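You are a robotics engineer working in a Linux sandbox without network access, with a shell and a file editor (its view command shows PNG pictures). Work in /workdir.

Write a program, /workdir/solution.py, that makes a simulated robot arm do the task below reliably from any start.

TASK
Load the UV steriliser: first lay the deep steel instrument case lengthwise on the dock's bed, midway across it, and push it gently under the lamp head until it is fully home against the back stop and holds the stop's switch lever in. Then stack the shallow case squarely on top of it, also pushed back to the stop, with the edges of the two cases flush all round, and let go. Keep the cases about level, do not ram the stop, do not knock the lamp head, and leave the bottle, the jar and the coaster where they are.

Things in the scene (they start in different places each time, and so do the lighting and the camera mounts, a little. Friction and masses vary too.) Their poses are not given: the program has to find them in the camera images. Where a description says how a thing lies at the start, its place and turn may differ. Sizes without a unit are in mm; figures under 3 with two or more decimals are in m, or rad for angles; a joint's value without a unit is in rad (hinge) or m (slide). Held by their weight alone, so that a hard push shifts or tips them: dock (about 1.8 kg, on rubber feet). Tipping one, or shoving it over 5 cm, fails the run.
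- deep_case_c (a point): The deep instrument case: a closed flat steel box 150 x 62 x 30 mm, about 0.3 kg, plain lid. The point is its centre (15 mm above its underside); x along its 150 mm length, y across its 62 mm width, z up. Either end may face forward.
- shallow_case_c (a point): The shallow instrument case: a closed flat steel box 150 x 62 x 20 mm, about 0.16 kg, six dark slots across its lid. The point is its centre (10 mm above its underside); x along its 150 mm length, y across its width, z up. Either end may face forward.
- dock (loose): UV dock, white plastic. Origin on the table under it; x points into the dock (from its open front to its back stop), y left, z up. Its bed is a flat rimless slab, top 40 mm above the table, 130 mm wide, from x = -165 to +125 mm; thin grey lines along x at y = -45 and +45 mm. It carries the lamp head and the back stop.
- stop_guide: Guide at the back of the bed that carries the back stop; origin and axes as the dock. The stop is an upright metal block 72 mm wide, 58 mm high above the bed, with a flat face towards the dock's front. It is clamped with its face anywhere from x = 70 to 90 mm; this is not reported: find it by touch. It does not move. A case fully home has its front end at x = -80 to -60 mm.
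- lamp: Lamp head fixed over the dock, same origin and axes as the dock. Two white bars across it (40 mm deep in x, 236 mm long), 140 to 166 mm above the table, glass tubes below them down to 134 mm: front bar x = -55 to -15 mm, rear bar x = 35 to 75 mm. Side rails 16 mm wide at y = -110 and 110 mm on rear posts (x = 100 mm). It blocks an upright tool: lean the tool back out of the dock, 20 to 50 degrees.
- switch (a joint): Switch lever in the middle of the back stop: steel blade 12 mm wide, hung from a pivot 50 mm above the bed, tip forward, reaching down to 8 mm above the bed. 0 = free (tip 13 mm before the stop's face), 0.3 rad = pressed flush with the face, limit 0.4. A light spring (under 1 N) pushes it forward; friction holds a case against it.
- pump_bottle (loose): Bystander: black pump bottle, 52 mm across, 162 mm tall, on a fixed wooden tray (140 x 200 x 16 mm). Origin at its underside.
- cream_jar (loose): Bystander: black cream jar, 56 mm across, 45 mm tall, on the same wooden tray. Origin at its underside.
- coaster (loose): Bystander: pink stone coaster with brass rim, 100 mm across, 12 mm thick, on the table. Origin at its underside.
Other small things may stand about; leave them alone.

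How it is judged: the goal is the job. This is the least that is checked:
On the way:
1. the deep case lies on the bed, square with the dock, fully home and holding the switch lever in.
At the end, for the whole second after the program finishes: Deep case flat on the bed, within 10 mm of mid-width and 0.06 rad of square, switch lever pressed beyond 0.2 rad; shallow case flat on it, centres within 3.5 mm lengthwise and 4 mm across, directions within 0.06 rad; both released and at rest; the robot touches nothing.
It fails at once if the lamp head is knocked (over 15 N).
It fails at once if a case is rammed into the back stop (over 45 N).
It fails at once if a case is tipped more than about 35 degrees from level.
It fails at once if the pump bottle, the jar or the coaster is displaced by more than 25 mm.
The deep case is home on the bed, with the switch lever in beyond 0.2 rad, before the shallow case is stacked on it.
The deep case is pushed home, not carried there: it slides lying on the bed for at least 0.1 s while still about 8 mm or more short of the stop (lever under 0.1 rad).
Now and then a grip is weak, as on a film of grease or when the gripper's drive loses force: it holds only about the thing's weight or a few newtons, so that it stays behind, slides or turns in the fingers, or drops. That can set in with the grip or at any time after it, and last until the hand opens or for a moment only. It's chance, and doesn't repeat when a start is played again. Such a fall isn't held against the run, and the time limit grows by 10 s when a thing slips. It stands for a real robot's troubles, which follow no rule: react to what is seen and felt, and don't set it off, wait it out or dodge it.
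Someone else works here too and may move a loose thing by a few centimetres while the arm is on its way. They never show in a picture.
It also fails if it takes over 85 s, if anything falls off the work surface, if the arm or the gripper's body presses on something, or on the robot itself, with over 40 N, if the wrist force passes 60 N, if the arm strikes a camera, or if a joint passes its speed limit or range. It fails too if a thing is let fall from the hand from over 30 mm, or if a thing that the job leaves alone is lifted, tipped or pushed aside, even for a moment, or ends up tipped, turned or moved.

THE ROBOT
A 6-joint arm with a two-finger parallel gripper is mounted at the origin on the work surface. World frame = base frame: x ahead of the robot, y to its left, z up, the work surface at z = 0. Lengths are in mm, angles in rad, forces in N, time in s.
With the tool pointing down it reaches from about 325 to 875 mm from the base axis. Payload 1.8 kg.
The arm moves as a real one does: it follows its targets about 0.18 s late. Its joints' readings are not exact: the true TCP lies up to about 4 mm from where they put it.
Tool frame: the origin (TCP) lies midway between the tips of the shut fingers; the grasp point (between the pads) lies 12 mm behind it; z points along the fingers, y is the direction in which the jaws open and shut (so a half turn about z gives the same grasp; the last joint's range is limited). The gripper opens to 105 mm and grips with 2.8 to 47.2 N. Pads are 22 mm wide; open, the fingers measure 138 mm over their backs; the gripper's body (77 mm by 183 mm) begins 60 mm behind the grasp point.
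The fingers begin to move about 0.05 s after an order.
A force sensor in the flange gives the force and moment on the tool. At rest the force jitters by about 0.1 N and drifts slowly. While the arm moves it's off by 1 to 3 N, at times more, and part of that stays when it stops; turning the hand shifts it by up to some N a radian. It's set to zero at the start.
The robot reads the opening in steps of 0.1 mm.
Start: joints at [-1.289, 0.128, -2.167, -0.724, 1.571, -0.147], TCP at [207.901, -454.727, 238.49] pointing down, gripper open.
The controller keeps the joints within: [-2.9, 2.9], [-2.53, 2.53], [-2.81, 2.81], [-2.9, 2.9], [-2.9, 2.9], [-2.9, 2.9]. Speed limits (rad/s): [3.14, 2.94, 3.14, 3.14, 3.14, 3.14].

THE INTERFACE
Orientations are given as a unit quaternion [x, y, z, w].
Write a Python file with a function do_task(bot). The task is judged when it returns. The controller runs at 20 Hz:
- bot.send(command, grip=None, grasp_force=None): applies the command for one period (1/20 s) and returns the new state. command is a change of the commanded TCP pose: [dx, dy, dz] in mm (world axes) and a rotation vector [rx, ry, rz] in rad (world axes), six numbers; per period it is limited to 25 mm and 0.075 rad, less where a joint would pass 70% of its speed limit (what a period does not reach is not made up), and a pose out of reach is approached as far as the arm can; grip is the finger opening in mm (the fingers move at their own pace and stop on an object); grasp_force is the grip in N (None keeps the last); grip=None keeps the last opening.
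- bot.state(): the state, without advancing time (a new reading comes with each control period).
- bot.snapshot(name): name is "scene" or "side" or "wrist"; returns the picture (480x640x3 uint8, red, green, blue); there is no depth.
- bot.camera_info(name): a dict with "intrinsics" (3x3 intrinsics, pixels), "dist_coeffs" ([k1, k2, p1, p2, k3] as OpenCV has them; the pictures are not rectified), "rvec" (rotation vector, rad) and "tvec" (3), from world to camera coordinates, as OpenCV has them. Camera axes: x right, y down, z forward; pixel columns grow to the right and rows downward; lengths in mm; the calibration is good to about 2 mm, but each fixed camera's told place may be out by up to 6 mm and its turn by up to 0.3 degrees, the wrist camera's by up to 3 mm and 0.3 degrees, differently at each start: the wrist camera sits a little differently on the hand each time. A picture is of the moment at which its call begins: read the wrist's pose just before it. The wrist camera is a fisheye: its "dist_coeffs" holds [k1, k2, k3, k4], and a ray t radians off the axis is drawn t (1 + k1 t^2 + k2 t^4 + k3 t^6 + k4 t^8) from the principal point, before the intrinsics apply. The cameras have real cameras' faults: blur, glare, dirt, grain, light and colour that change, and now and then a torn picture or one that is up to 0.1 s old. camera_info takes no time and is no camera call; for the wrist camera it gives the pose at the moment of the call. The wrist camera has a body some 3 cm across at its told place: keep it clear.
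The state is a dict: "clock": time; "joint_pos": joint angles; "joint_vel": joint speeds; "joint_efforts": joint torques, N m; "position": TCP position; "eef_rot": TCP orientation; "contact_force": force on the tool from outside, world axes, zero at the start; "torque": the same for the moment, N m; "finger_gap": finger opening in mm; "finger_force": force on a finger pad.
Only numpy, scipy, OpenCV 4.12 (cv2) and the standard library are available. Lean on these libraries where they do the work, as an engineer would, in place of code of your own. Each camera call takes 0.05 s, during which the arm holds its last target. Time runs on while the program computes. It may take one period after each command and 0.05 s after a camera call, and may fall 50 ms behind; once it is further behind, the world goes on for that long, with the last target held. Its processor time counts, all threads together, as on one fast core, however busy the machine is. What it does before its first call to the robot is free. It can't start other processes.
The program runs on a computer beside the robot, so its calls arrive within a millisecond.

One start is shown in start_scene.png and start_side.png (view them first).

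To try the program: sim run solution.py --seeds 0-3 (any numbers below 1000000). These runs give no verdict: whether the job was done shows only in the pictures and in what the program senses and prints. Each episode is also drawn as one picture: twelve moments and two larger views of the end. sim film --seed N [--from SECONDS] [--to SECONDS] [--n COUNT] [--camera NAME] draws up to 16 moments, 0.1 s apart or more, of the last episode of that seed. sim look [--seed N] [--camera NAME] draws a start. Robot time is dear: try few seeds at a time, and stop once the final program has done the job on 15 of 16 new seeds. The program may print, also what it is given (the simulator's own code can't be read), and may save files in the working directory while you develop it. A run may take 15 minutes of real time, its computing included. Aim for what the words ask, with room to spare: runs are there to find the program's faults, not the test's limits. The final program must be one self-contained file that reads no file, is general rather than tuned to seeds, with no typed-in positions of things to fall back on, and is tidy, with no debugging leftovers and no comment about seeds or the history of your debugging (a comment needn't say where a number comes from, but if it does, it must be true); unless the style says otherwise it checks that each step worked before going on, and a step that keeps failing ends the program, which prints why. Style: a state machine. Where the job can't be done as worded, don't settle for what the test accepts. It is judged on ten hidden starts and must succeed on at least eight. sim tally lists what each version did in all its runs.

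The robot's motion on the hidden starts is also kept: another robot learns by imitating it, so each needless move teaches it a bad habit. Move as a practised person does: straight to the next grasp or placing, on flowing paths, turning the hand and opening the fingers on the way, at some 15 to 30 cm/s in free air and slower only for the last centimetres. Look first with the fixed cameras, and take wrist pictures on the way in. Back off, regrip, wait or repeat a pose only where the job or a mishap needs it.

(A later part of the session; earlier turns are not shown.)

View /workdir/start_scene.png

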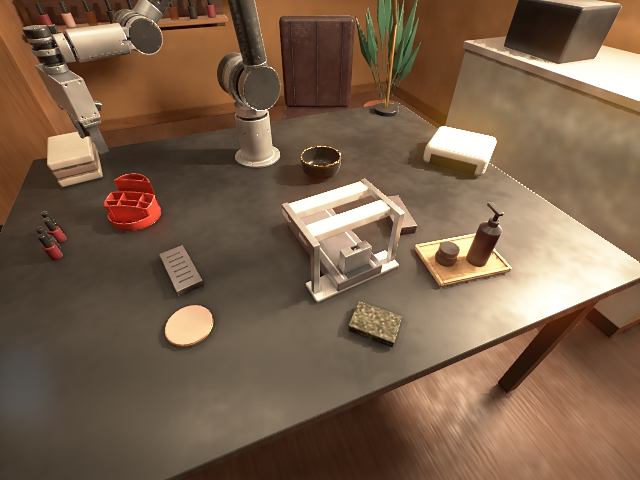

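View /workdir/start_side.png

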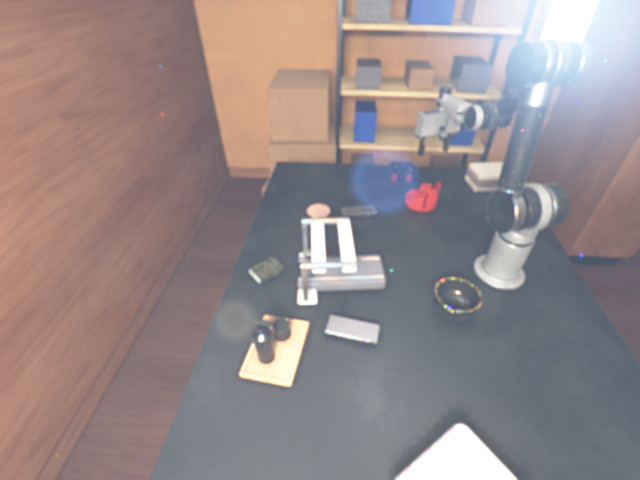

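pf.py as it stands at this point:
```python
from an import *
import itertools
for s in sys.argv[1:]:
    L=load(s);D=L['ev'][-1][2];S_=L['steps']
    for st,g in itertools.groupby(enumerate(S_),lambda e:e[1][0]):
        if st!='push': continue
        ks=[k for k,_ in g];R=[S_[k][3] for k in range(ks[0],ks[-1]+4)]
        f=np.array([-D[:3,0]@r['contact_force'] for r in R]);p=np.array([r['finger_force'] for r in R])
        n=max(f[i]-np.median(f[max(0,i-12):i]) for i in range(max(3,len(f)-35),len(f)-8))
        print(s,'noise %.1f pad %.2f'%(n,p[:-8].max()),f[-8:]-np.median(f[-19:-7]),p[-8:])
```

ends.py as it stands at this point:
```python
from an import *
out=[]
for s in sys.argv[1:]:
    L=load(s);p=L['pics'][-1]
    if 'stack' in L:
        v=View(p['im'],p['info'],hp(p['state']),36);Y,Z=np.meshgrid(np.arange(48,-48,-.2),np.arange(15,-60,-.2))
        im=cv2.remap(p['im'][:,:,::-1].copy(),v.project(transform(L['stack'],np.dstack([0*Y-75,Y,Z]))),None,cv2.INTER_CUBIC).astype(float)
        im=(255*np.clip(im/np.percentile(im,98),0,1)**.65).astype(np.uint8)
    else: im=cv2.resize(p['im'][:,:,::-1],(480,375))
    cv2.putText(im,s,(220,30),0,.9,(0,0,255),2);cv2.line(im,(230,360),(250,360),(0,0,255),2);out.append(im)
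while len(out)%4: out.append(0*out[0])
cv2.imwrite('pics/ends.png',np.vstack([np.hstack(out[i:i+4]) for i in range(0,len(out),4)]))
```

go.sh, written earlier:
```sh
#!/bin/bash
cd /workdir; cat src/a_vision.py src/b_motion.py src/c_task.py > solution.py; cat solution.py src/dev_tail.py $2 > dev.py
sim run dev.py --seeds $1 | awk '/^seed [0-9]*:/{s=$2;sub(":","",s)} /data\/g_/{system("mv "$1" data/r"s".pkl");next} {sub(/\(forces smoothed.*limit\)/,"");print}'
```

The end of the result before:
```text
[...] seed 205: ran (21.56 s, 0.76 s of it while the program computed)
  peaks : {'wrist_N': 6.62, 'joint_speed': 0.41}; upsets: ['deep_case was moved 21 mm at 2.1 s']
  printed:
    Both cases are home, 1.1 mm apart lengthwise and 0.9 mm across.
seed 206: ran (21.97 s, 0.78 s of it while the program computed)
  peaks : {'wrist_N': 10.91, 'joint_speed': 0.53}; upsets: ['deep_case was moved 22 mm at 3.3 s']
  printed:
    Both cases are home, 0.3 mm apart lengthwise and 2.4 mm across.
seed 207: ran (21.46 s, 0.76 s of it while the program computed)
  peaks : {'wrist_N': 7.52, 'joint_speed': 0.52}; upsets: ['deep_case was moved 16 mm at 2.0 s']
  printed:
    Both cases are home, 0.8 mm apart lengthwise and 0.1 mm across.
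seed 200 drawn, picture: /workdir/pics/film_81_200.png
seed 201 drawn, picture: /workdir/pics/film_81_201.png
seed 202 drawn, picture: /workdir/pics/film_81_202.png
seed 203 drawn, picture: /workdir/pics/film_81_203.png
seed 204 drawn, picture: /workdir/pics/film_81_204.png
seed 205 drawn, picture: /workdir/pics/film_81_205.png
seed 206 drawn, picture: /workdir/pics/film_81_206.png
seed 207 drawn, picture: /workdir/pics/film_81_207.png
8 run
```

```bash
cd /workdir; grep -oE '^\s*def \w+' solution.py | sort | uniq -d; ./go.sh 201,204,206; python3 pf.py 201 204 206; python3 ends.py 201 204 206; sim film --seed 200 --from 21.5 --to 21.9 --n 1 --camera wrist
```

View /workdir/pics/ends.png

```text
    def __init__
seed 201: ran (25.07 s, 0.67 s of it while the program computed)
  peaks : {'wrist_N': 8.04, 'joint_speed': 0.5}
  printed:
    14.5 s, shallow case: it shifted in the fingers
    Both cases are home, 1.1 mm apart lengthwise and 0.6 mm across.
    survey@0.0 reach@0.1 grasp@3.6 carry@4.0 lay@6.2 get_behind@7.0(y-1.3) sight@8.3 push@8.4(y-1.1) check@11.0(y-1.0) reach@11.1 grasp@13.5 carry@13.9 put_back@14.5 regrip@15.9 grasp@16.2 carry@16.5 lay@18.1 get_behind@19.0(y-1.0) sight@20.2 push@20.3(y-0.2) check@21.9(y-1.6) finish@21.9
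    deep case touch -65.5 seen [-64.8  -1. ]; shallow case touch -64.4 seen [-62.9  -1.6]; 
seed 204: ran (22.56 s, 0.76 s of it while the program computed)
  peaks : {'wrist_N': 11.73, 'joint_speed': 0.5}
  printed:
    Both cases are home, 0.7 mm apart lengthwise and 2.4 mm across.
    survey@0.0 reach@0.1 grasp@4.0 carry@4.4 lay@6.8 get_behind@7.8(y-0.3) sight@9.1 push@9.1(y-0.5) check@10.9(y0.4) reach@10.9 grasp@13.4 carry@13.8 lay@15.6 get_behind@16.5(y0.5) sight@17.8 push@17.8(y0.7) check@19.4(y2.8) finish@19.5
    deep case touch -79.1 seen [-78.8   0.4]; shallow case touch -78.4 seen [-78.    2.8]; 
seed 206: ran (23.73 s, 0.73 s of it while the program computed)
  peaks : {'wrist_N': 10.28, 'joint_speed': 0.53}; upsets: ['deep_case was moved 22 mm at 3.3 s']
  printed:
    14.8 s, shallow case: the grip went weak
    Both cases are home, 0.3 mm apart lengthwise and 1.8 mm across.
    survey@0.0 reach@0.1 grasp@4.8 carry@5.2 lay@6.8 get_behind@7.8(y0.2) sight@9.1 push@9.2(y0.7) check@12.0(y0.8) reach@12.0 grasp@14.3 carry@14.7 put_back@14.8 regrip@15.1 grasp@15.3 carry@15.6 lay@17.2 get_behind@17.8(y2.1) sight@19.0 push@19.1(y0.8) check@20.7(y2.7) finish@20.7
    deep case touch -62.9 seen [-61.9   0.8]; shallow case touch -62.6 seen [-60.4   2.7]; 
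seed 201 drawn, picture: /workdir/pics/film_84_201.png
seed 204 drawn, picture: /workdir/pics/film_84_204.png
seed 206 drawn, picture: /workdir/pics/film_84_206.png
3 run
201 noise 1.1 pad 0.29 [-0.3  0.2  0.3  7.7  6.1  4.3 -1.3 -0.7] [0.3 0.3 0.4 3.8 3.2 2.3 0.0 0.0]
201 noise 1.0 pad 0.15 [ 1.2  0.5  3.2  7.8  6.8  4.9 -0.1 -0.9] [0.4 0.4 1.8 4.0 3.8 2.6 0.5 0.0]
204 noise 1.2 pad 0.77 [-0.5  0.1  2.5 11.0 10.3  7.6  6.3  0.5] [0.6 0.6 2.1 6.3 5.8 4.4 3.7 0.8]
204 noise 1.1 pad 0.23 [-0.4 -0.2  0.2  7.2 13.3 10.2  9.2  1.2] [0.1 0.1 0.1 3.7 6.5 5.0 4.5 1.1]
206 noise 0.6 pad 1.43 [-0.2 -0.3 -0.0  5.7  9.5  8.4  3.1 -2.0] [0.6 0.6 0.6 3.4 5.4 4.7 2.6 0.0]
206 noise 1.1 pad 0.21 [-0.6 -0.4  0.1  8.6 10.7  9.3  5.8 -0.6] [0.2 0.2 0.1 4.6 5.4 4.7 2.8 0.1]
picture: /workdir/pics/part_0_200.png
```

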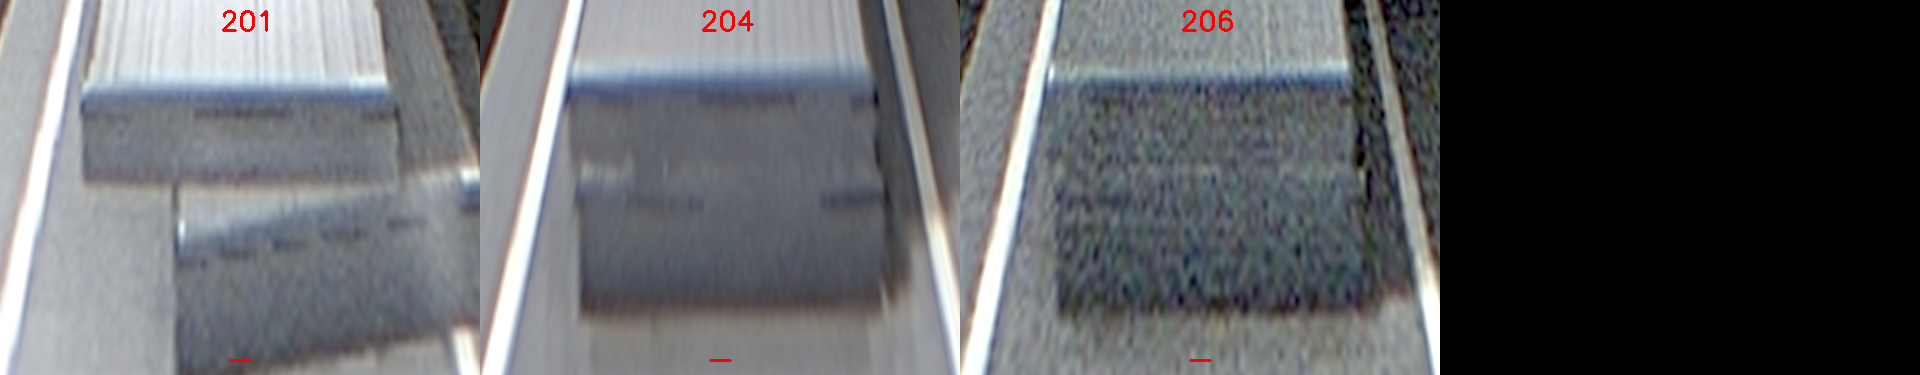

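```bash
cd /workdir && cat src/c_task.py
```

```bash
cd /workdir && cat src/b_motion.py; cat an.py; cat src/dev_tail.py; cat go.sh
```

```bash
cd /workdir && cat src/a_vision.py
```

```bash
cd /workdir && python3 an.py s 201 13.5 17
```

```text

# ---------------------------------------------------------------- the job

GRASP_LEANS = np.radians([22, 16, 10, 4])  # more lean would hang the wrist joint among things on the table
PUSH_LEAN, STRAIGHTEN_LEAN = np.radians([30, 35])
OPEN_GAP, RELEASE_GAP, CLOSED_GAP, PUSH_GAP = 96.0, 78.0, 45.0, 36.0
GRIP_FORCE = 42.0
LAMP_MARGIN = 15.0
LOW_CARRY = 42.0  # underside this low, a case that swings in the fingers meets the table before it tips far
HOVER = 7.0  # height above its support from which a case is lowered by touch
TOUCH_FORCE = 1.0  # beyond the case's weight
STOP_FORCE, STOP_PAD_FORCE = 3.5, 1.5  # kept low, as a push of about 7 N starts to slide the dock
CREEP_SPEED = 16.0  # wherever the stop may be met
RUN_UP = 22.0  # a case is laid at least this far short of the stop
MAX_RETRIES = 4
# The strip of table next to the robot is not searched, so the hand's body stays above what may stand there.
UNSEARCHED_BOXES = np.array([[(240, -600, 60), (285, 600, 65)]], float)


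class Failure(Exception):
    """The job cannot go on."""


class Case:
    """An instrument case, and what is known of its place."""

    def __init__(self, name, height, weight, outline, grasp_depth, support, tolerance):
        self.name, self.height, self.weight, self.outline = name, height, weight, outline
        self.grasp_depth = grasp_depth  # of the TCP below the lid
        self.support = support  # height of what it is to lie on
        self.tolerance = tolerance  # for its place across the dock
        self.push_height = support + height / 2
        self.boxes = case_boxes(height)
        self.pose = None  # in the world
        self.seen_at = -np.inf  # when the wrist camera last saw it lying free
        self.hold = None  # in the tool frame, while it is held
        self.front = None  # x of its front end in the dock's frame, by touch, once it is home
        self.home = None  # in the dock's frame, once it is home


class Loader:
    """The state machine. Each state is a method that returns the next one.

    survey, then for each case: reach, grasp, carry, lay, get_behind, sight, push, check; then finish.
    A step that fails its check leads through the states for mishaps back into this sequence.
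    """

    def __init__(self, bot):
        self.arm = Arm(bot)
        self.deep = Case("deep case", DEEP_HEIGHT, weight=3.0, outline=PLAIN_LID,
                         grasp_depth=16.0, support=BED_TOP, tolerance=6.0)
        self.shallow = Case("shallow case", SHALLOW_HEIGHT, weight=1.6, outline=SLOTTED_LID,
                            grasp_depth=11.0, support=BED_TOP + DEEP_HEIGHT, tolerance=2.6)
        self.case = self.deep
        self.dock = None
        self.dock_is_sure = False  # then its frame is kept, so that both cases are placed by the same one
        self.surveyed_dock = None  # as the fixed cameras saw it
        self.tray = None
        self.way_back = []  # TCP poses since the carried case was last over a place to set it down
        self.camera_offset = 0.0  # how far to the left the wrist camera sees a case that the fingers centre
        self.laid_well = False  # the case was felt to come to rest at the right height
        self.fingers_on_case = False  # the fingertips are still where they pushed the deep case home
        self.deep_in_doubt = False  # the shallow case may have knocked it
        self.retries = Counter()

    def run(self):
        state = self.survey
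        while state:
            state = state()

    def retry(self, reason, state):
        """Report a mishap and go on with the given state, unless the same mishap keeps happening."""
        print(f"{self.arm.clock:.1f} s, {self.case.name}: {reason}")
        self.retries[self.case.name, reason] += 1
        if self.retries[self.case.name, reason] > MAX_RETRIES:
            raise Failure(f"{self.case.name}: {reason}, again and again")
        return state

    # ---- what is where

    def assign(self, plain, slotted):
        """Take two lids on the table for the deep and the shallow case."""
        self.deep.pose, self.shallow.pose = levelled(plain, DEEP_HEIGHT), levelled(slotted, SHALLOW_HEIGHT)

    def blockers(self):
        return [(self.dock, DOCK_BOXES)]

    def case_blockers(self, view):
        """The cases, wherever they are, as things that hide the dock."""
        poses = [view.hand @ case.hold if case.hold is not None else
                 self.dock @ case.home if case.home is not None else case.pose for case in (self.deep, self.shallow)]
        return list(zip(poses, (self.deep.boxes, self.shallow.boxes)))

    def see_dock(self, view):
        """Refine the dock's pose from a wrist picture. Whether it was moved is for the fixed cameras to say."""
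        _, aside, height = transform(np.linalg.inv(self.dock), view.eye[None])[0]
        if abs(aside) > 100 + (height - BAR_TOP):
            return
        frontal, blockers = abs(aside) < 50, self.case_blockers(view)
        guesses = view.apparent(self.dock)
        if not self.dock_is_sure:
            guesses += [self.dock @ level_pose(*shift) for shift in ((7, 0), (-7, 0), (0, 7), (0, -7))]
        fit = max((refine([view], DOCK_OUTLINE, guess, LEVEL, (9, 4, 2), [*blockers, (guess, DOCK_BOXES)])
                   for guess in guesses), key=evidence)
        found = levelled(view.undelayed(fit.pose, self.dock), 0)
        if fit.count < 60:
            return
        if fit.support < 0.25 or separation(found, self.dock) > 16:
            self.recheck_dock(self.arm.look_around())
        elif not self.dock_is_sure and fit.support > (0.5 if frontal else 0.62):
            self.dock = displaced(self.dock, (1.0 if frontal else 0.5) * difference(self.dock, found))
            self.dock_is_sure = frontal and fit.support > 0.8 and np.linalg.norm(self.arm.velocity) < 50

    def recheck_dock(self, views):
        """Follow the dock if the fixed cameras see it elsewhere than they did before."""
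        before = self.surveyed_dock
        fit = refine_apart(views, DOCK_OUTLINE, before.pose, [(0, 0)], [(before.pose, DOCK_BOXES)])
        if fit.support < 0.85 * before.support:
            fit = max(fit, find_dock(views), key=evidence)
        if fit.support > 0.8 * before.support and separation(fit.pose, before.pose) > 10:
            self.dock = fit.pose @ relative(before.pose, self.dock)
            self.surveyed_dock, self.dock_is_sure = fit, False

    def see_case(self, view):
        """Update the pose of the case, lying free, from a wrist picture; tells whether it showed the case."""
        case = self.case
        fit = locate_lid(view, case.outline, case.pose, self.blockers())
        if fit.support < 0.6 or fit.count < 16:
            return False
        case.pose = levelled(view.undelayed(fit.pose, case.pose), case.pose[2, 3])
        case.seen_at = self.arm.clock
        return True

    def confirm_case(self, view, spread):
        """Weigh a wrist picture against the case's pose as known by touch.

        A plain lid's edges are easily confused with the bed's lines and its own brushing, so it counts half.
        """
        case = self.case
        fit = refine([view], case.outline, case.pose, spread, (6, 3, 2), self.blockers())
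        if fit.support > 0.7:
            share = 0.5 if case.outline is PLAIN_LID else 1.0
            case.pose = displaced(case.pose, share * difference(case.pose, levelled(fit.pose, case.pose[2, 3])))

    def is_empty(self):
        return self.arm.gap < 2 * HALF_WIDTH - 5

    def has_slipped(self, view):
        """Whether the held case matches the picture clearly better turned or sunk in the fingers."""
        case, blockers = self.case, [(self.dock, DOCK_SHADE[len(BED_BOXES):])]
        expected, pads = view.hand @ case.hold, view.hand @ pose((0, 0, -8))
        unmoved = refine([view], case.outline, expected, UNMOVED, (2,), blockers)
        in_full_view = unmoved.count > 0.9 * view.sees(transform(expected, case.outline.points), []).sum()
        if unmoved.count < 12 or unmoved.support > (0.8 if in_full_view else 0.4):
            return False
        guesses = [pads @ pose(rotvec=(0, angle, 0)) @ relative(pads, expected)
                   for angle in (0, 0.15, -0.15, -0.3, -0.45)]
        best = max((refine([view], case.outline, guess, IN_HAND, (9, 5, 2), blockers)
                    for guess in guesses), key=evidence)
        return best.support > max(0.7, unmoved.support + 0.17) and separation(expected, best.pose) > 4.5

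    def note_mishap(self):
        """Doubt the deep case's place if the held shallow case has come near enough to knock it."""
        if self.case is self.shallow:
            self.deep_in_doubt |= overlaps(self.arm.hand @ self.case.hold, self.dock, (100, HALF_WIDTH + 15))

    # ---- planning

    def hazards(self, gap):
        """What the hand, opened to gap, and the case in it have to keep clear of."""
        case, fingers = self.case, finger_boxes(gap)
        lamp = box_points(self.dock, LAMP_HULL, 25)
        below = box_points(self.dock, BED_BOXES[:1], 15)
        if case is self.shallow:
            below = np.vstack([below, box_points(self.dock @ self.deep.home, self.deep.boxes, 15)])
        hazards = [Hazard([BODY_BOX, CAMERA_BOX, REAR_LUG_BOX, *fingers], lamp, LAMP_MARGIN),
                   Hazard([WRIST_LINK_BOX], lamp, LAMP_MARGIN, wrist_link_frames),
                   Hazard([BODY_BOX, REAR_LUG_BOX], box_points(np.eye(4), UNSEARCHED_BOXES, 30), 5)]
        if self.tray is not None:
            tray = box_points(self.tray, TRAY_BOXES, 45)
            hazards.append(Hazard([BODY_BOX, CAMERA_BOX], tray, 5))
            below = np.vstack([below, tray])
        if case.hold is None:
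            return hazards + [Hazard(fingers, np.vstack([below, box_points(case.pose, case.boxes, 15)]), 7)]
        return hazards + [Hazard(case.boxes, np.vstack([below, lamp]), 7, lambda hands: hands @ case.hold)]

    def plan(self, goal, leave, arrivals, gap, heights):
        """Waypoints from the arm's target round the lamp to a goal: leave, a detour, and one of the arrivals."""
        inward, across = self.dock[:3, 0], self.dock[:3, 1]
        hazards, plans = self.hazards(gap), []
        for arrive in arrivals:
            routes, descent = [], [(arrive + goal[:3, 3]) / 2] if self.case.hold is None else []
            for share, bow, height in itertools.product((0, 0.25, -0.25, 0.5, -0.5, 0.65, -0.65),
                                                        range(-210, 151, 30), heights):
                via = (leave + arrive) / 2 + across * share * (across @ (arrive - leave)) + inward * bow
                distance = np.linalg.norm((via - arrive)[:2]) + 1e-6
                via[2] = height if distance > 125 else max(height, arrive[2])
                ramp_top = np.r_[(arrive + (via - arrive) * 105 / distance)[:2], arrive[2]]
                routes.append([leave, via, *([ramp_top] if via[2] < arrive[2] else []), arrive, *descent])
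            plans.append(shortest_clear(self.arm.target, routes, goal, hazards))
            if plans[-1][0] >= -2:
                break
        spare, route = max(plans, key=lambda entry: entry[0])
        if spare < -10:
            raise Failure(f"{self.case.name}: no clear path for the hand")
        return route

    def reaching_move(self, goal, gap, from_dock):
        """A move that carries on from the hand's present motion and comes down on a grasp from above."""
        arm = self.arm
        here, speed = arm.target[:3, 3], 0.0 if from_dock else np.linalg.norm(arm.velocity)
        if from_dock:
            leave = here - arm.target[:3, 2] * 45
        elif speed > 40:
            leave = here + arm.velocity * 0.06
        else:
            leave = here + (goal[:3, 3] - here) * (0.15, 0.15, 0)
        drop = np.clip(leave[2] - goal[2, 3], 35 if separation(arm.target, goal) < 80 else 60, 100)
        slant = -goal[:3, 2] * (1, 1, 0)
        arrivals = [goal[:3, 3] + drop * (slant * share + (0, 0, 1)) for share in (0, 1, -1)]
        height = max(arrivals[0][2], (leave[2] + arrivals[0][2]) / 2)
        route = self.plan(goal, leave, arrivals, gap, (height, height + 60))
        return Move(arm.target, route, goal, start_speed=speed, braking=300)

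    def laying_x(self, lean):
        """How far into the dock the TCP may go with the hand's body clear of the lamp's front bar."""
        _, (half_thickness, _, behind) = BODY_BOX
        return LAMP_HULL[0, 0, 0] - LAMP_MARGIN - half_thickness * np.cos(lean) - behind * np.sin(lean)

    def pushing_lean(self, x, y, wanted=PUSH_LEAN):
        """As much of the wanted lean as the arm can give with the fingertips at this point of the dock."""
        for lean in np.arange(wanted, -0.25, -0.02):
            if arm_slack(pushing_pose(self.dock, x, y, self.case.push_height, lean)) >= 0:
                break
        return lean

    def grasps(self):
        """Grasps that let the case be laid in the dock, as (lean, TCP's distance behind the middle), best first."""
        for lean in GRASP_LEANS:
            for back in np.arange(-3.0, 58.0, 4.0):
                middle = self.laying_x(lean) + back
                if self.case is self.shallow:
                    usable = middle > self.deep.front + 12  # else it would topple off the deep case
                else:
                    usable = arm_slack(pushing_pose(self.dock, middle - HALF_LENGTH - 8, 0, 55, 0.05)) >= 0
                if usable or back > 54:
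                    yield lean, back

    def grasp_pose(self, lean, back):
        return hand_pose(self.case.pose, -back, 0, -self.case.grasp_depth, lean)

    def choose_grasp(self):
        """The best grasp with room for the hand, or else the roomiest: lean, place and finger gap."""
        hazards = {gap: self.hazards(gap) for gap in (OPEN_GAP, RELEASE_GAP + 4)}
        tried = []
        for (lean, back), gap in itertools.product(self.grasps(), hazards):
            way_in = np.array([pose((0, 0, rise)) @ self.grasp_pose(lean, back) for rise in (0, 20, 40)])
            tried.append((round(slack(way_in, hazards[gap]) / 2), lean, back, gap))
            if tried[-1][0] >= 0:
                break
        spare, *grasp = max(tried, key=lambda entry: entry[0])
        if spare < -5:
            raise Failure(f"{self.case.name}: it lies where the hand has no room")
        return grasp

    def aim(self):
        """Where across the dock the case belongs."""
        return 0.0 if self.case is self.deep else self.deep.home[1, 3]

    def home_range(self):
        """Between which x of the dock the case's front end may come to lie."""
        if self.case is self.shallow:
            return self.deep.front, self.deep.front
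        return np.add(STOP_RANGE, (-3, 3)) - 2 * HALF_LENGTH

    def front_end(self):
        """The pose of the case's front end in the dock's frame."""
        return relative(self.dock, self.case.pose @ level_pose(-HALF_LENGTH, 0))

    def fingertips(self, hand):
        """The fingertips' leading edge in the dock's frame."""
< truncated lines 282-397 >
...(arm.hand @ case.hold, case.height)
            if self.is_empty():
                return self.retry("it slipped out of the fingers", self.turn_back)
            if arm.jolt > BUMP_FORCE:
                return self.lay if move.remaining < 12 else self.retry("it met something", self.put_back)
            # Once the case is about to be over its support, going on is the quickest way to safety.
            committed = overlaps(arm.hand @ case.hold, self.dock, (175, 75) if case is self.deep else (90, 43))
            if arm.pinch < GRIP_FORCE / 2 and not committed:
                return self.retry("the grip went weak", self.put_back)
            if move.time > next_picture and move.remaining > 25:
                next_picture = move.time + 0.35
                view = arm.look()
                if not committed and self.has_slipped(view):
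                    return self.retry("it shifted in the fingers", self.put_back)
                self.see_dock(view)
                move.goal = self.laying_pose(HOVER)
        return self.lay

    def lay(self):
        """Lower the case, in line with the dock, until it is felt to rest."""
        arm, case = self.arm, self.case
        above, loads = HOVER, [min(arm.force[2], arm.steady_force[2])]
        while above > -12:
            error = self.steer(self.laying_pose(above))
            if self.is_empty():
                return self.retry("it slipped out of the fingers", self.turn_back)
            height = (arm.hand - self.laying_pose(0))[2, 3]
            relief = arm.force[2] - np.median(loads[:6]) - case.weight
            self.laid_well = height < 4 and relief > TOUCH_FORCE
            # It rests early if it has sunk in the fingers, and late if it gives way in them.
            if self.laid_well or relief > 5 * TOUCH_FORCE or height < -4:
                return self.get_behind
            if arm.jolt > BUMP_FORCE:
                break
            loads.append(arm.force[2])
            if len(loads) == 3 and not self.dock_is_sure:
                self.see_dock(arm.look())
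            above -= 0.9 if abs(error) < 1.2 or above > 3 else 0.3
        return self.retry("it did not come to rest in the dock", self.put_back)

    def get_behind(self):
        """Let go, draw the fingers back past the case's end, and narrow them to push it."""
        arm, case = self.arm, self.case
        case.pose, case.hold = levelled(arm.hand @ case.hold, case.support + case.height), None
        arm.step(pose((0, 0, (arm.hand - arm.target)[2, 3])) @ arm.target, RELEASE_GAP)
        if not arm.set_fingers(RELEASE_GAP, 11):
            raise Failure(f"{case.name}: the fingers do not open")
        x, y, _ = self.front_end()[:3, 3] - (9, 0, 0)
        goal = pushing_pose(self.dock, x, y, case.push_height, self.pushing_lean(x, y))
        for _ in arm.follow(Move(arm.target, [], goal, speed=200, braking=700)):
            if arm.jolt > BUMP_FORCE and separation(arm.hand, goal) < 40:
                return self.retry("the hand met something on its way", self.withdraw)
        for _ in range(12):
            if self.fingertips(arm.hand)[0] < x + 7:
                break
            arm.step(goal)
        if not arm.set_fingers(PUSH_GAP, 20):
            return self.retry("the fingers caught on it", self.withdraw)
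        return self.sight

    def sight(self):
        """From behind the case, see whether it lies in line."""
        case, view = self.case, self.arm.look()
        self.see_dock(view)
        self.dock_is_sure = True
        if self.laid_well:
            self.confirm_case(view, LEVEL)
        elif not (self.see_case(view) or self.see_case(self.arm.look())):
            return self.retry("it is not where it was laid", self.withdraw)
        placed = relative(self.dock, case.pose)
        if abs(placed[1, 3] - self.aim()) > case.tolerance + 1 or abs(yaw_of(placed)) > 0.045:
            return self.retry("it lies out of line", self.straighten)
        return self.push

    def push(self):
        """Slide the case along the dock until the stop is felt; the fingertips' friction keeps it in line."""
        arm, case = self.arm, self.case
        start = self.fingertips(arm.target)
        x, y, z = start
        end_x, case_y, _ = self.front_end()[:3, 3]  # the stop squares the case about this end
        correction = np.clip(0.5 * (self.aim() - case_y), -2, 2)
        first, last = self.home_range()
        creep_from, speed, touch_y, resisted = first - 5, 0.0, None, 0
        leans = np.arcsin(relative(self.dock, arm.target)[0, 2]), self.pushing_lean(creep_from, y)
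        loads = [-self.dock[:3, 0] @ arm.force]
        while x < last + 10:
            speed = min(speed + 300 * PERIOD, 80, np.sqrt(CREEP_SPEED ** 2 + 2 * 200 * max(creep_from - x, 0)))
            x += speed * PERIOD
            lean = min(np.interp(x, (min(start[0], creep_from - 1), creep_from), leans), self.pushing_lean(x, y))
            self.steer(pushing_pose(self.dock, x, y, z, lean))
            load, (front, hand_y, _) = -self.dock[:3, 0] @ arm.force, self.fingertips(arm.hand)
            if touch_y is None and front > end_x:
                touch_y = hand_y
            if touch_y is not None:
                y += np.clip(touch_y + correction - y, -0.25, 0.25)
            rise = load - np.median(loads[-12:])
            resisted = resisted + 1 if rise > STOP_FORCE and arm.pinch > STOP_PAD_FORCE else 0
            if resisted > (0 if front > first - 7 else 2) or rise > BUMP_FORCE:
                break
            loads.append(load)
        else:
            return self.retry("the stop was not felt", self.withdraw)
        arm.step(pushing_pose(self.dock, front - 5, hand_y, z, lean))
        case_y += 0.0 if touch_y is None else hand_y - touch_y
        case.pose = self.dock @ level_pose(front + HALF_LENGTH, case_y, case.pose[2, 3])
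        if front < first - (7 if case is self.deep else 3.5):
            return self.retry("it stuck short of the stop", self.withdraw)
        case.front = front
        return self.check

    def check(self):
        """See that the case is home and in line, and note where it lies."""
        case = self.case
        self.confirm_case(self.arm.look(), SQUARED)
        home = relative(self.dock, case.pose)
        if abs(home[1, 3] - self.aim()) > case.tolerance:
            return self.retry("it lies out of line", self.straighten)
        case.home = home
        if case is self.shallow:
            return self.finish
        self.case, self.fingers_on_case = self.shallow, True
        return self.reach

    def finish(self):
        """Draw the hand out of the dock."""
        x, y, z = self.fingertips(self.arm.target) + (-50, 0, 15)
        self.go([], pushing_pose(self.dock, x, y, z, self.pushing_lean(x - 5, y)), speed=150)
        offset = abs(self.shallow.home[1, 3] - self.deep.home[1, 3])
        print(f"Both cases are home, {abs(self.shallow.front - self.deep.front):.1f} mm apart lengthwise "
              f"and {offset:.1f} mm across.")

    # ---- states after a mishap

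    def put_back(self):
        """Return along the way it came to where the case last had firm ground under it, and set it down."""
        arm, case = self.arm, self.case
        if len(self.way_back) > 1:
            arm.halt()
        self.note_mishap()
        goal = self.way_back[0].copy()
        waypoints = [hand[:3, 3] for hand in self.way_back[::6][::-1]
                     if separation(hand, goal) <= separation(arm.target, goal)]
        goal[2, 3] = case.pose[2, 3] - case.grasp_depth
        move = Move(arm.target, waypoints, goal, speed=180, braking=200)
        for _ in arm.follow(move):
            if self.is_empty():
                return self.turn_back
            if arm.jolt > BUMP_FORCE and move.time > 0.4:
                break
        arm.settle(arm.target, 3)
        return self.regrip

    def regrip(self):
        """Open the fingers, and close them again at once if the case still lies well between them."""
        arm, case = self.arm, self.case
        case.pose, case.hold = levelled(arm.hand @ case.hold, case.pose[2, 3]), None
        arm.set_fingers(RELEASE_GAP + 4, 4)
        if not self.deep_in_doubt and self.see_case(arm.look()):
            goal = self.grasp_pose(*self.choose_grasp()[:2])
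            if separation(arm.hand, goal) < 4 or separation(arm.hand, goal) < 14 and self.go([], goal):
                return self.grasp
        return self.withdraw

    def turn_back(self):
        """Go back over the place where the case left the fingers."""
        arm, case = self.arm, self.case
        self.note_mishap()
        lost_at = arm.hand
        case.pose, case.hold = lost_at @ case.hold, None
        goal = pose((0, 0, max(55 - lost_at[2, 3], 15))) @ lost_at @ pose((0, 0, -10))
        self.go([], goal, OPEN_GAP, speed=200)
        return self.stand_back if overlaps(case.pose, self.dock, (100, 100)) else self.relocate

    def withdraw(self):
        """Let go and lift the hand clear, to see what has happened."""
        arm = self.arm
        arm.halt()
        if arm.gap > CLOSED_GAP:
            arm.set_fingers(min(max(arm.gap + 10, RELEASE_GAP + 4), OPEN_GAP), 8)
        goals = [pose((x, y, 45)) @ arm.target for x, y in ((0, 0), (-20, 0), (0, 20), (0, -20), (20, 0))]
        hazards = self.hazards(arm.gap)
        self.go([], max(goals, key=lambda goal: min(slack(goal[None], hazards), 0)), speed=180)
        return self.relocate

    def relocate(self):
        """Find the case again, on the table, the bed or the other case."""
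        arm, case = self.arm, self.case
        view = arm.look()
        self.see_dock(view)
        centre, yaws = case.pose[:2, 3], yaw_of(case.pose) + np.arange(-0.8, 0.81, 0.1)
        lids = np.unique([0.0, BED_TOP, case.support]) + case.height
        if not overlaps(case.pose, self.dock, (230, 150)):
            lids = lids[:1]
        guesses = [guess for z in lids for guess in
                   search([view], case.outline, z, centre - 100, centre + 100, yaws, 3, 3, self.blockers())]
        guesses += [locate_lid(view, case.outline, levelled(case.pose, z), self.blockers()).pose for z in lids]
        fits = [refine([view], case.outline, guess, spread, (9, 6, 4, 2), self.blockers())
                for guess in guesses for spread in (LEVEL, TILTED)]
        fit = max(fits, key=lambda fit: evidence(fit) - 0.3 * (tilt_of(fit.pose) > 0.01))
        if fit.support > 0.7 and fit.count > 20:
            z = lids[np.argmin(np.abs(lids - fit.pose[2, 3]))] if tilt_of(fit.pose) < 0.15 else fit.pose[2, 3]
            case.pose, case.seen_at = levelled(facing(fit.pose, yaw_of(self.dock)), max(z, case.height)), arm.clock
            return self.straighten if z == lids[-1] > case.height else self.resume
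        views = arm.look_around()
        self.recheck_dock(views)
        other = self.shallow if case is self.deep else self.deep
        candidates = [lid.pose for lid in find_lids(views, self.dock, self.tray)
                      if lid.support > 0.65 and np.linalg.norm((lid.pose - other.pose)[:2, 3]) > 60]
        if candidates:
            case.pose = levelled(candidates[0], case.height)
            return self.resume
        return self.retry("it was not found again", self.stand_back)

    def resume(self):
        """Reach for the case again, but first get behind the deep case if its place is in doubt."""
        if not self.deep_in_doubt:
            return self.reach
        deep = self.deep
        self.case, self.deep_in_doubt, self.laid_well = deep, False, False
        deep.pose, deep.home = self.dock @ deep.home, None
        x = deep.front - 45
        goal = pushing_pose(self.dock, x, 0, deep.push_height, self.pushing_lean(x - 15, 0))
        arrive = goal[:3, 3] + (0, 0, 45)
        leave = np.r_[self.arm.target[:2, 3], arrive[2]]
        if not self.go(self.plan(goal, leave, [arrive], OPEN_GAP, [arrive[2]]), goal, PUSH_GAP):
            raise Failure("the shallow case lies in the way of the deep case")
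        return self.sight

    def stand_back(self):
        """Take the wrist camera higher and further out of the dock, from where it sees under the lamp."""
        x, y, z = self.fingertips(self.arm.target)
        goals = [pushing_pose(self.dock, x - back, y, min(z + 25, 170), lean)
                 for back in (60, 30, 0) for lean in GRASP_LEANS]
        hazards = self.hazards(self.arm.gap)
        self.go([], max(goals, key=lambda goal: min(slack(goal[None], hazards), 0)), speed=180)
        return self.relocate

    def straighten(self):
        """Pinch the case, lying in the dock, near its front end and slide it into line short of the stop."""
        arm, case = self.arm, self.case
        end = self.front_end()
        end_x, end_y, skew = *end[:2, 3], yaw_of(end)
        lean = self.pushing_lean(end_x, end_y, STRAIGHTEN_LEAN)
        room = self.laying_x(lean) + LAMP_MARGIN / 2 + FINGERTIP - end_x
        if room < 8 + HALF_WIDTH * abs(np.sin(skew)):
            raise Failure(f"{case.name}: it lies askew too far under the lamp")
        reach_in = min(32, room)
        most_yaw = (room - reach_in) / BODY_BOX[1, 1]  # turning the hand swings its body towards the lamp
        grip_frame = self.dock @ level_pose(end_x, end_y, case.push_height + 6, np.clip(skew, -most_yaw, most_yaw))
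        pinch = pushing_pose(grip_frame, reach_in, 0, 0, lean)
        behind = self.fingertips(arm.hand)[2] < case.pose[2, 3]
        poised = pushing_pose(grip_frame, -14, 0, 0 if behind else 35, self.pushing_lean(end_x - 25, end_y, lean))
        arrived = self.go([], poised, OPEN_GAP, speed=150) and arm.set_fingers(OPEN_GAP, 6)
        if not (arrived and self.go([], pinch, speed=100) and self.close_fingers(excess=11)):
            return self.retry("the fingers did not close on its width", self.withdraw)
        between = levelled(arm.hand, case.pose[2, 3])
        held_end = relative(between, self.dock @ end)
        # Friction can jam the case askew between the pads, which shows as a wider gap.
        jammed = yaw_of(held_end) if arm.gap > 2 * HALF_WIDTH + 0.2 else 0.0
        held_end = level_pose(held_end[0, 3], self.camera_offset - jammed * reach_in / 2, 0, jammed)
        case.hold = relative(arm.hand, between @ held_end @ level_pose(HALF_LENGTH, 0))
        furthest_end = self.home_range()[0] - RUN_UP if case.front is None else case.front - 5
        end_x = min(end_x - BODY_BOX[1, 1] * max(abs(jammed) - most_yaw, 0), furthest_end)
        lined_up = level_pose(end_x + HALF_LENGTH, self.aim(), case.pose[2, 3])
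        goal = self.dock @ lined_up @ np.linalg.inv(case.hold)
        self.laid_well = False
        self.go([], goal, speed=60)
        for _ in range(15):
            if abs(self.steer(goal)) < 0.4:
                break
        return self.get_behind


def do_task(bot):
    try:
        Loader(bot).run()
    except Failure as failure:
        print(f"Stopped: {failure}")
```

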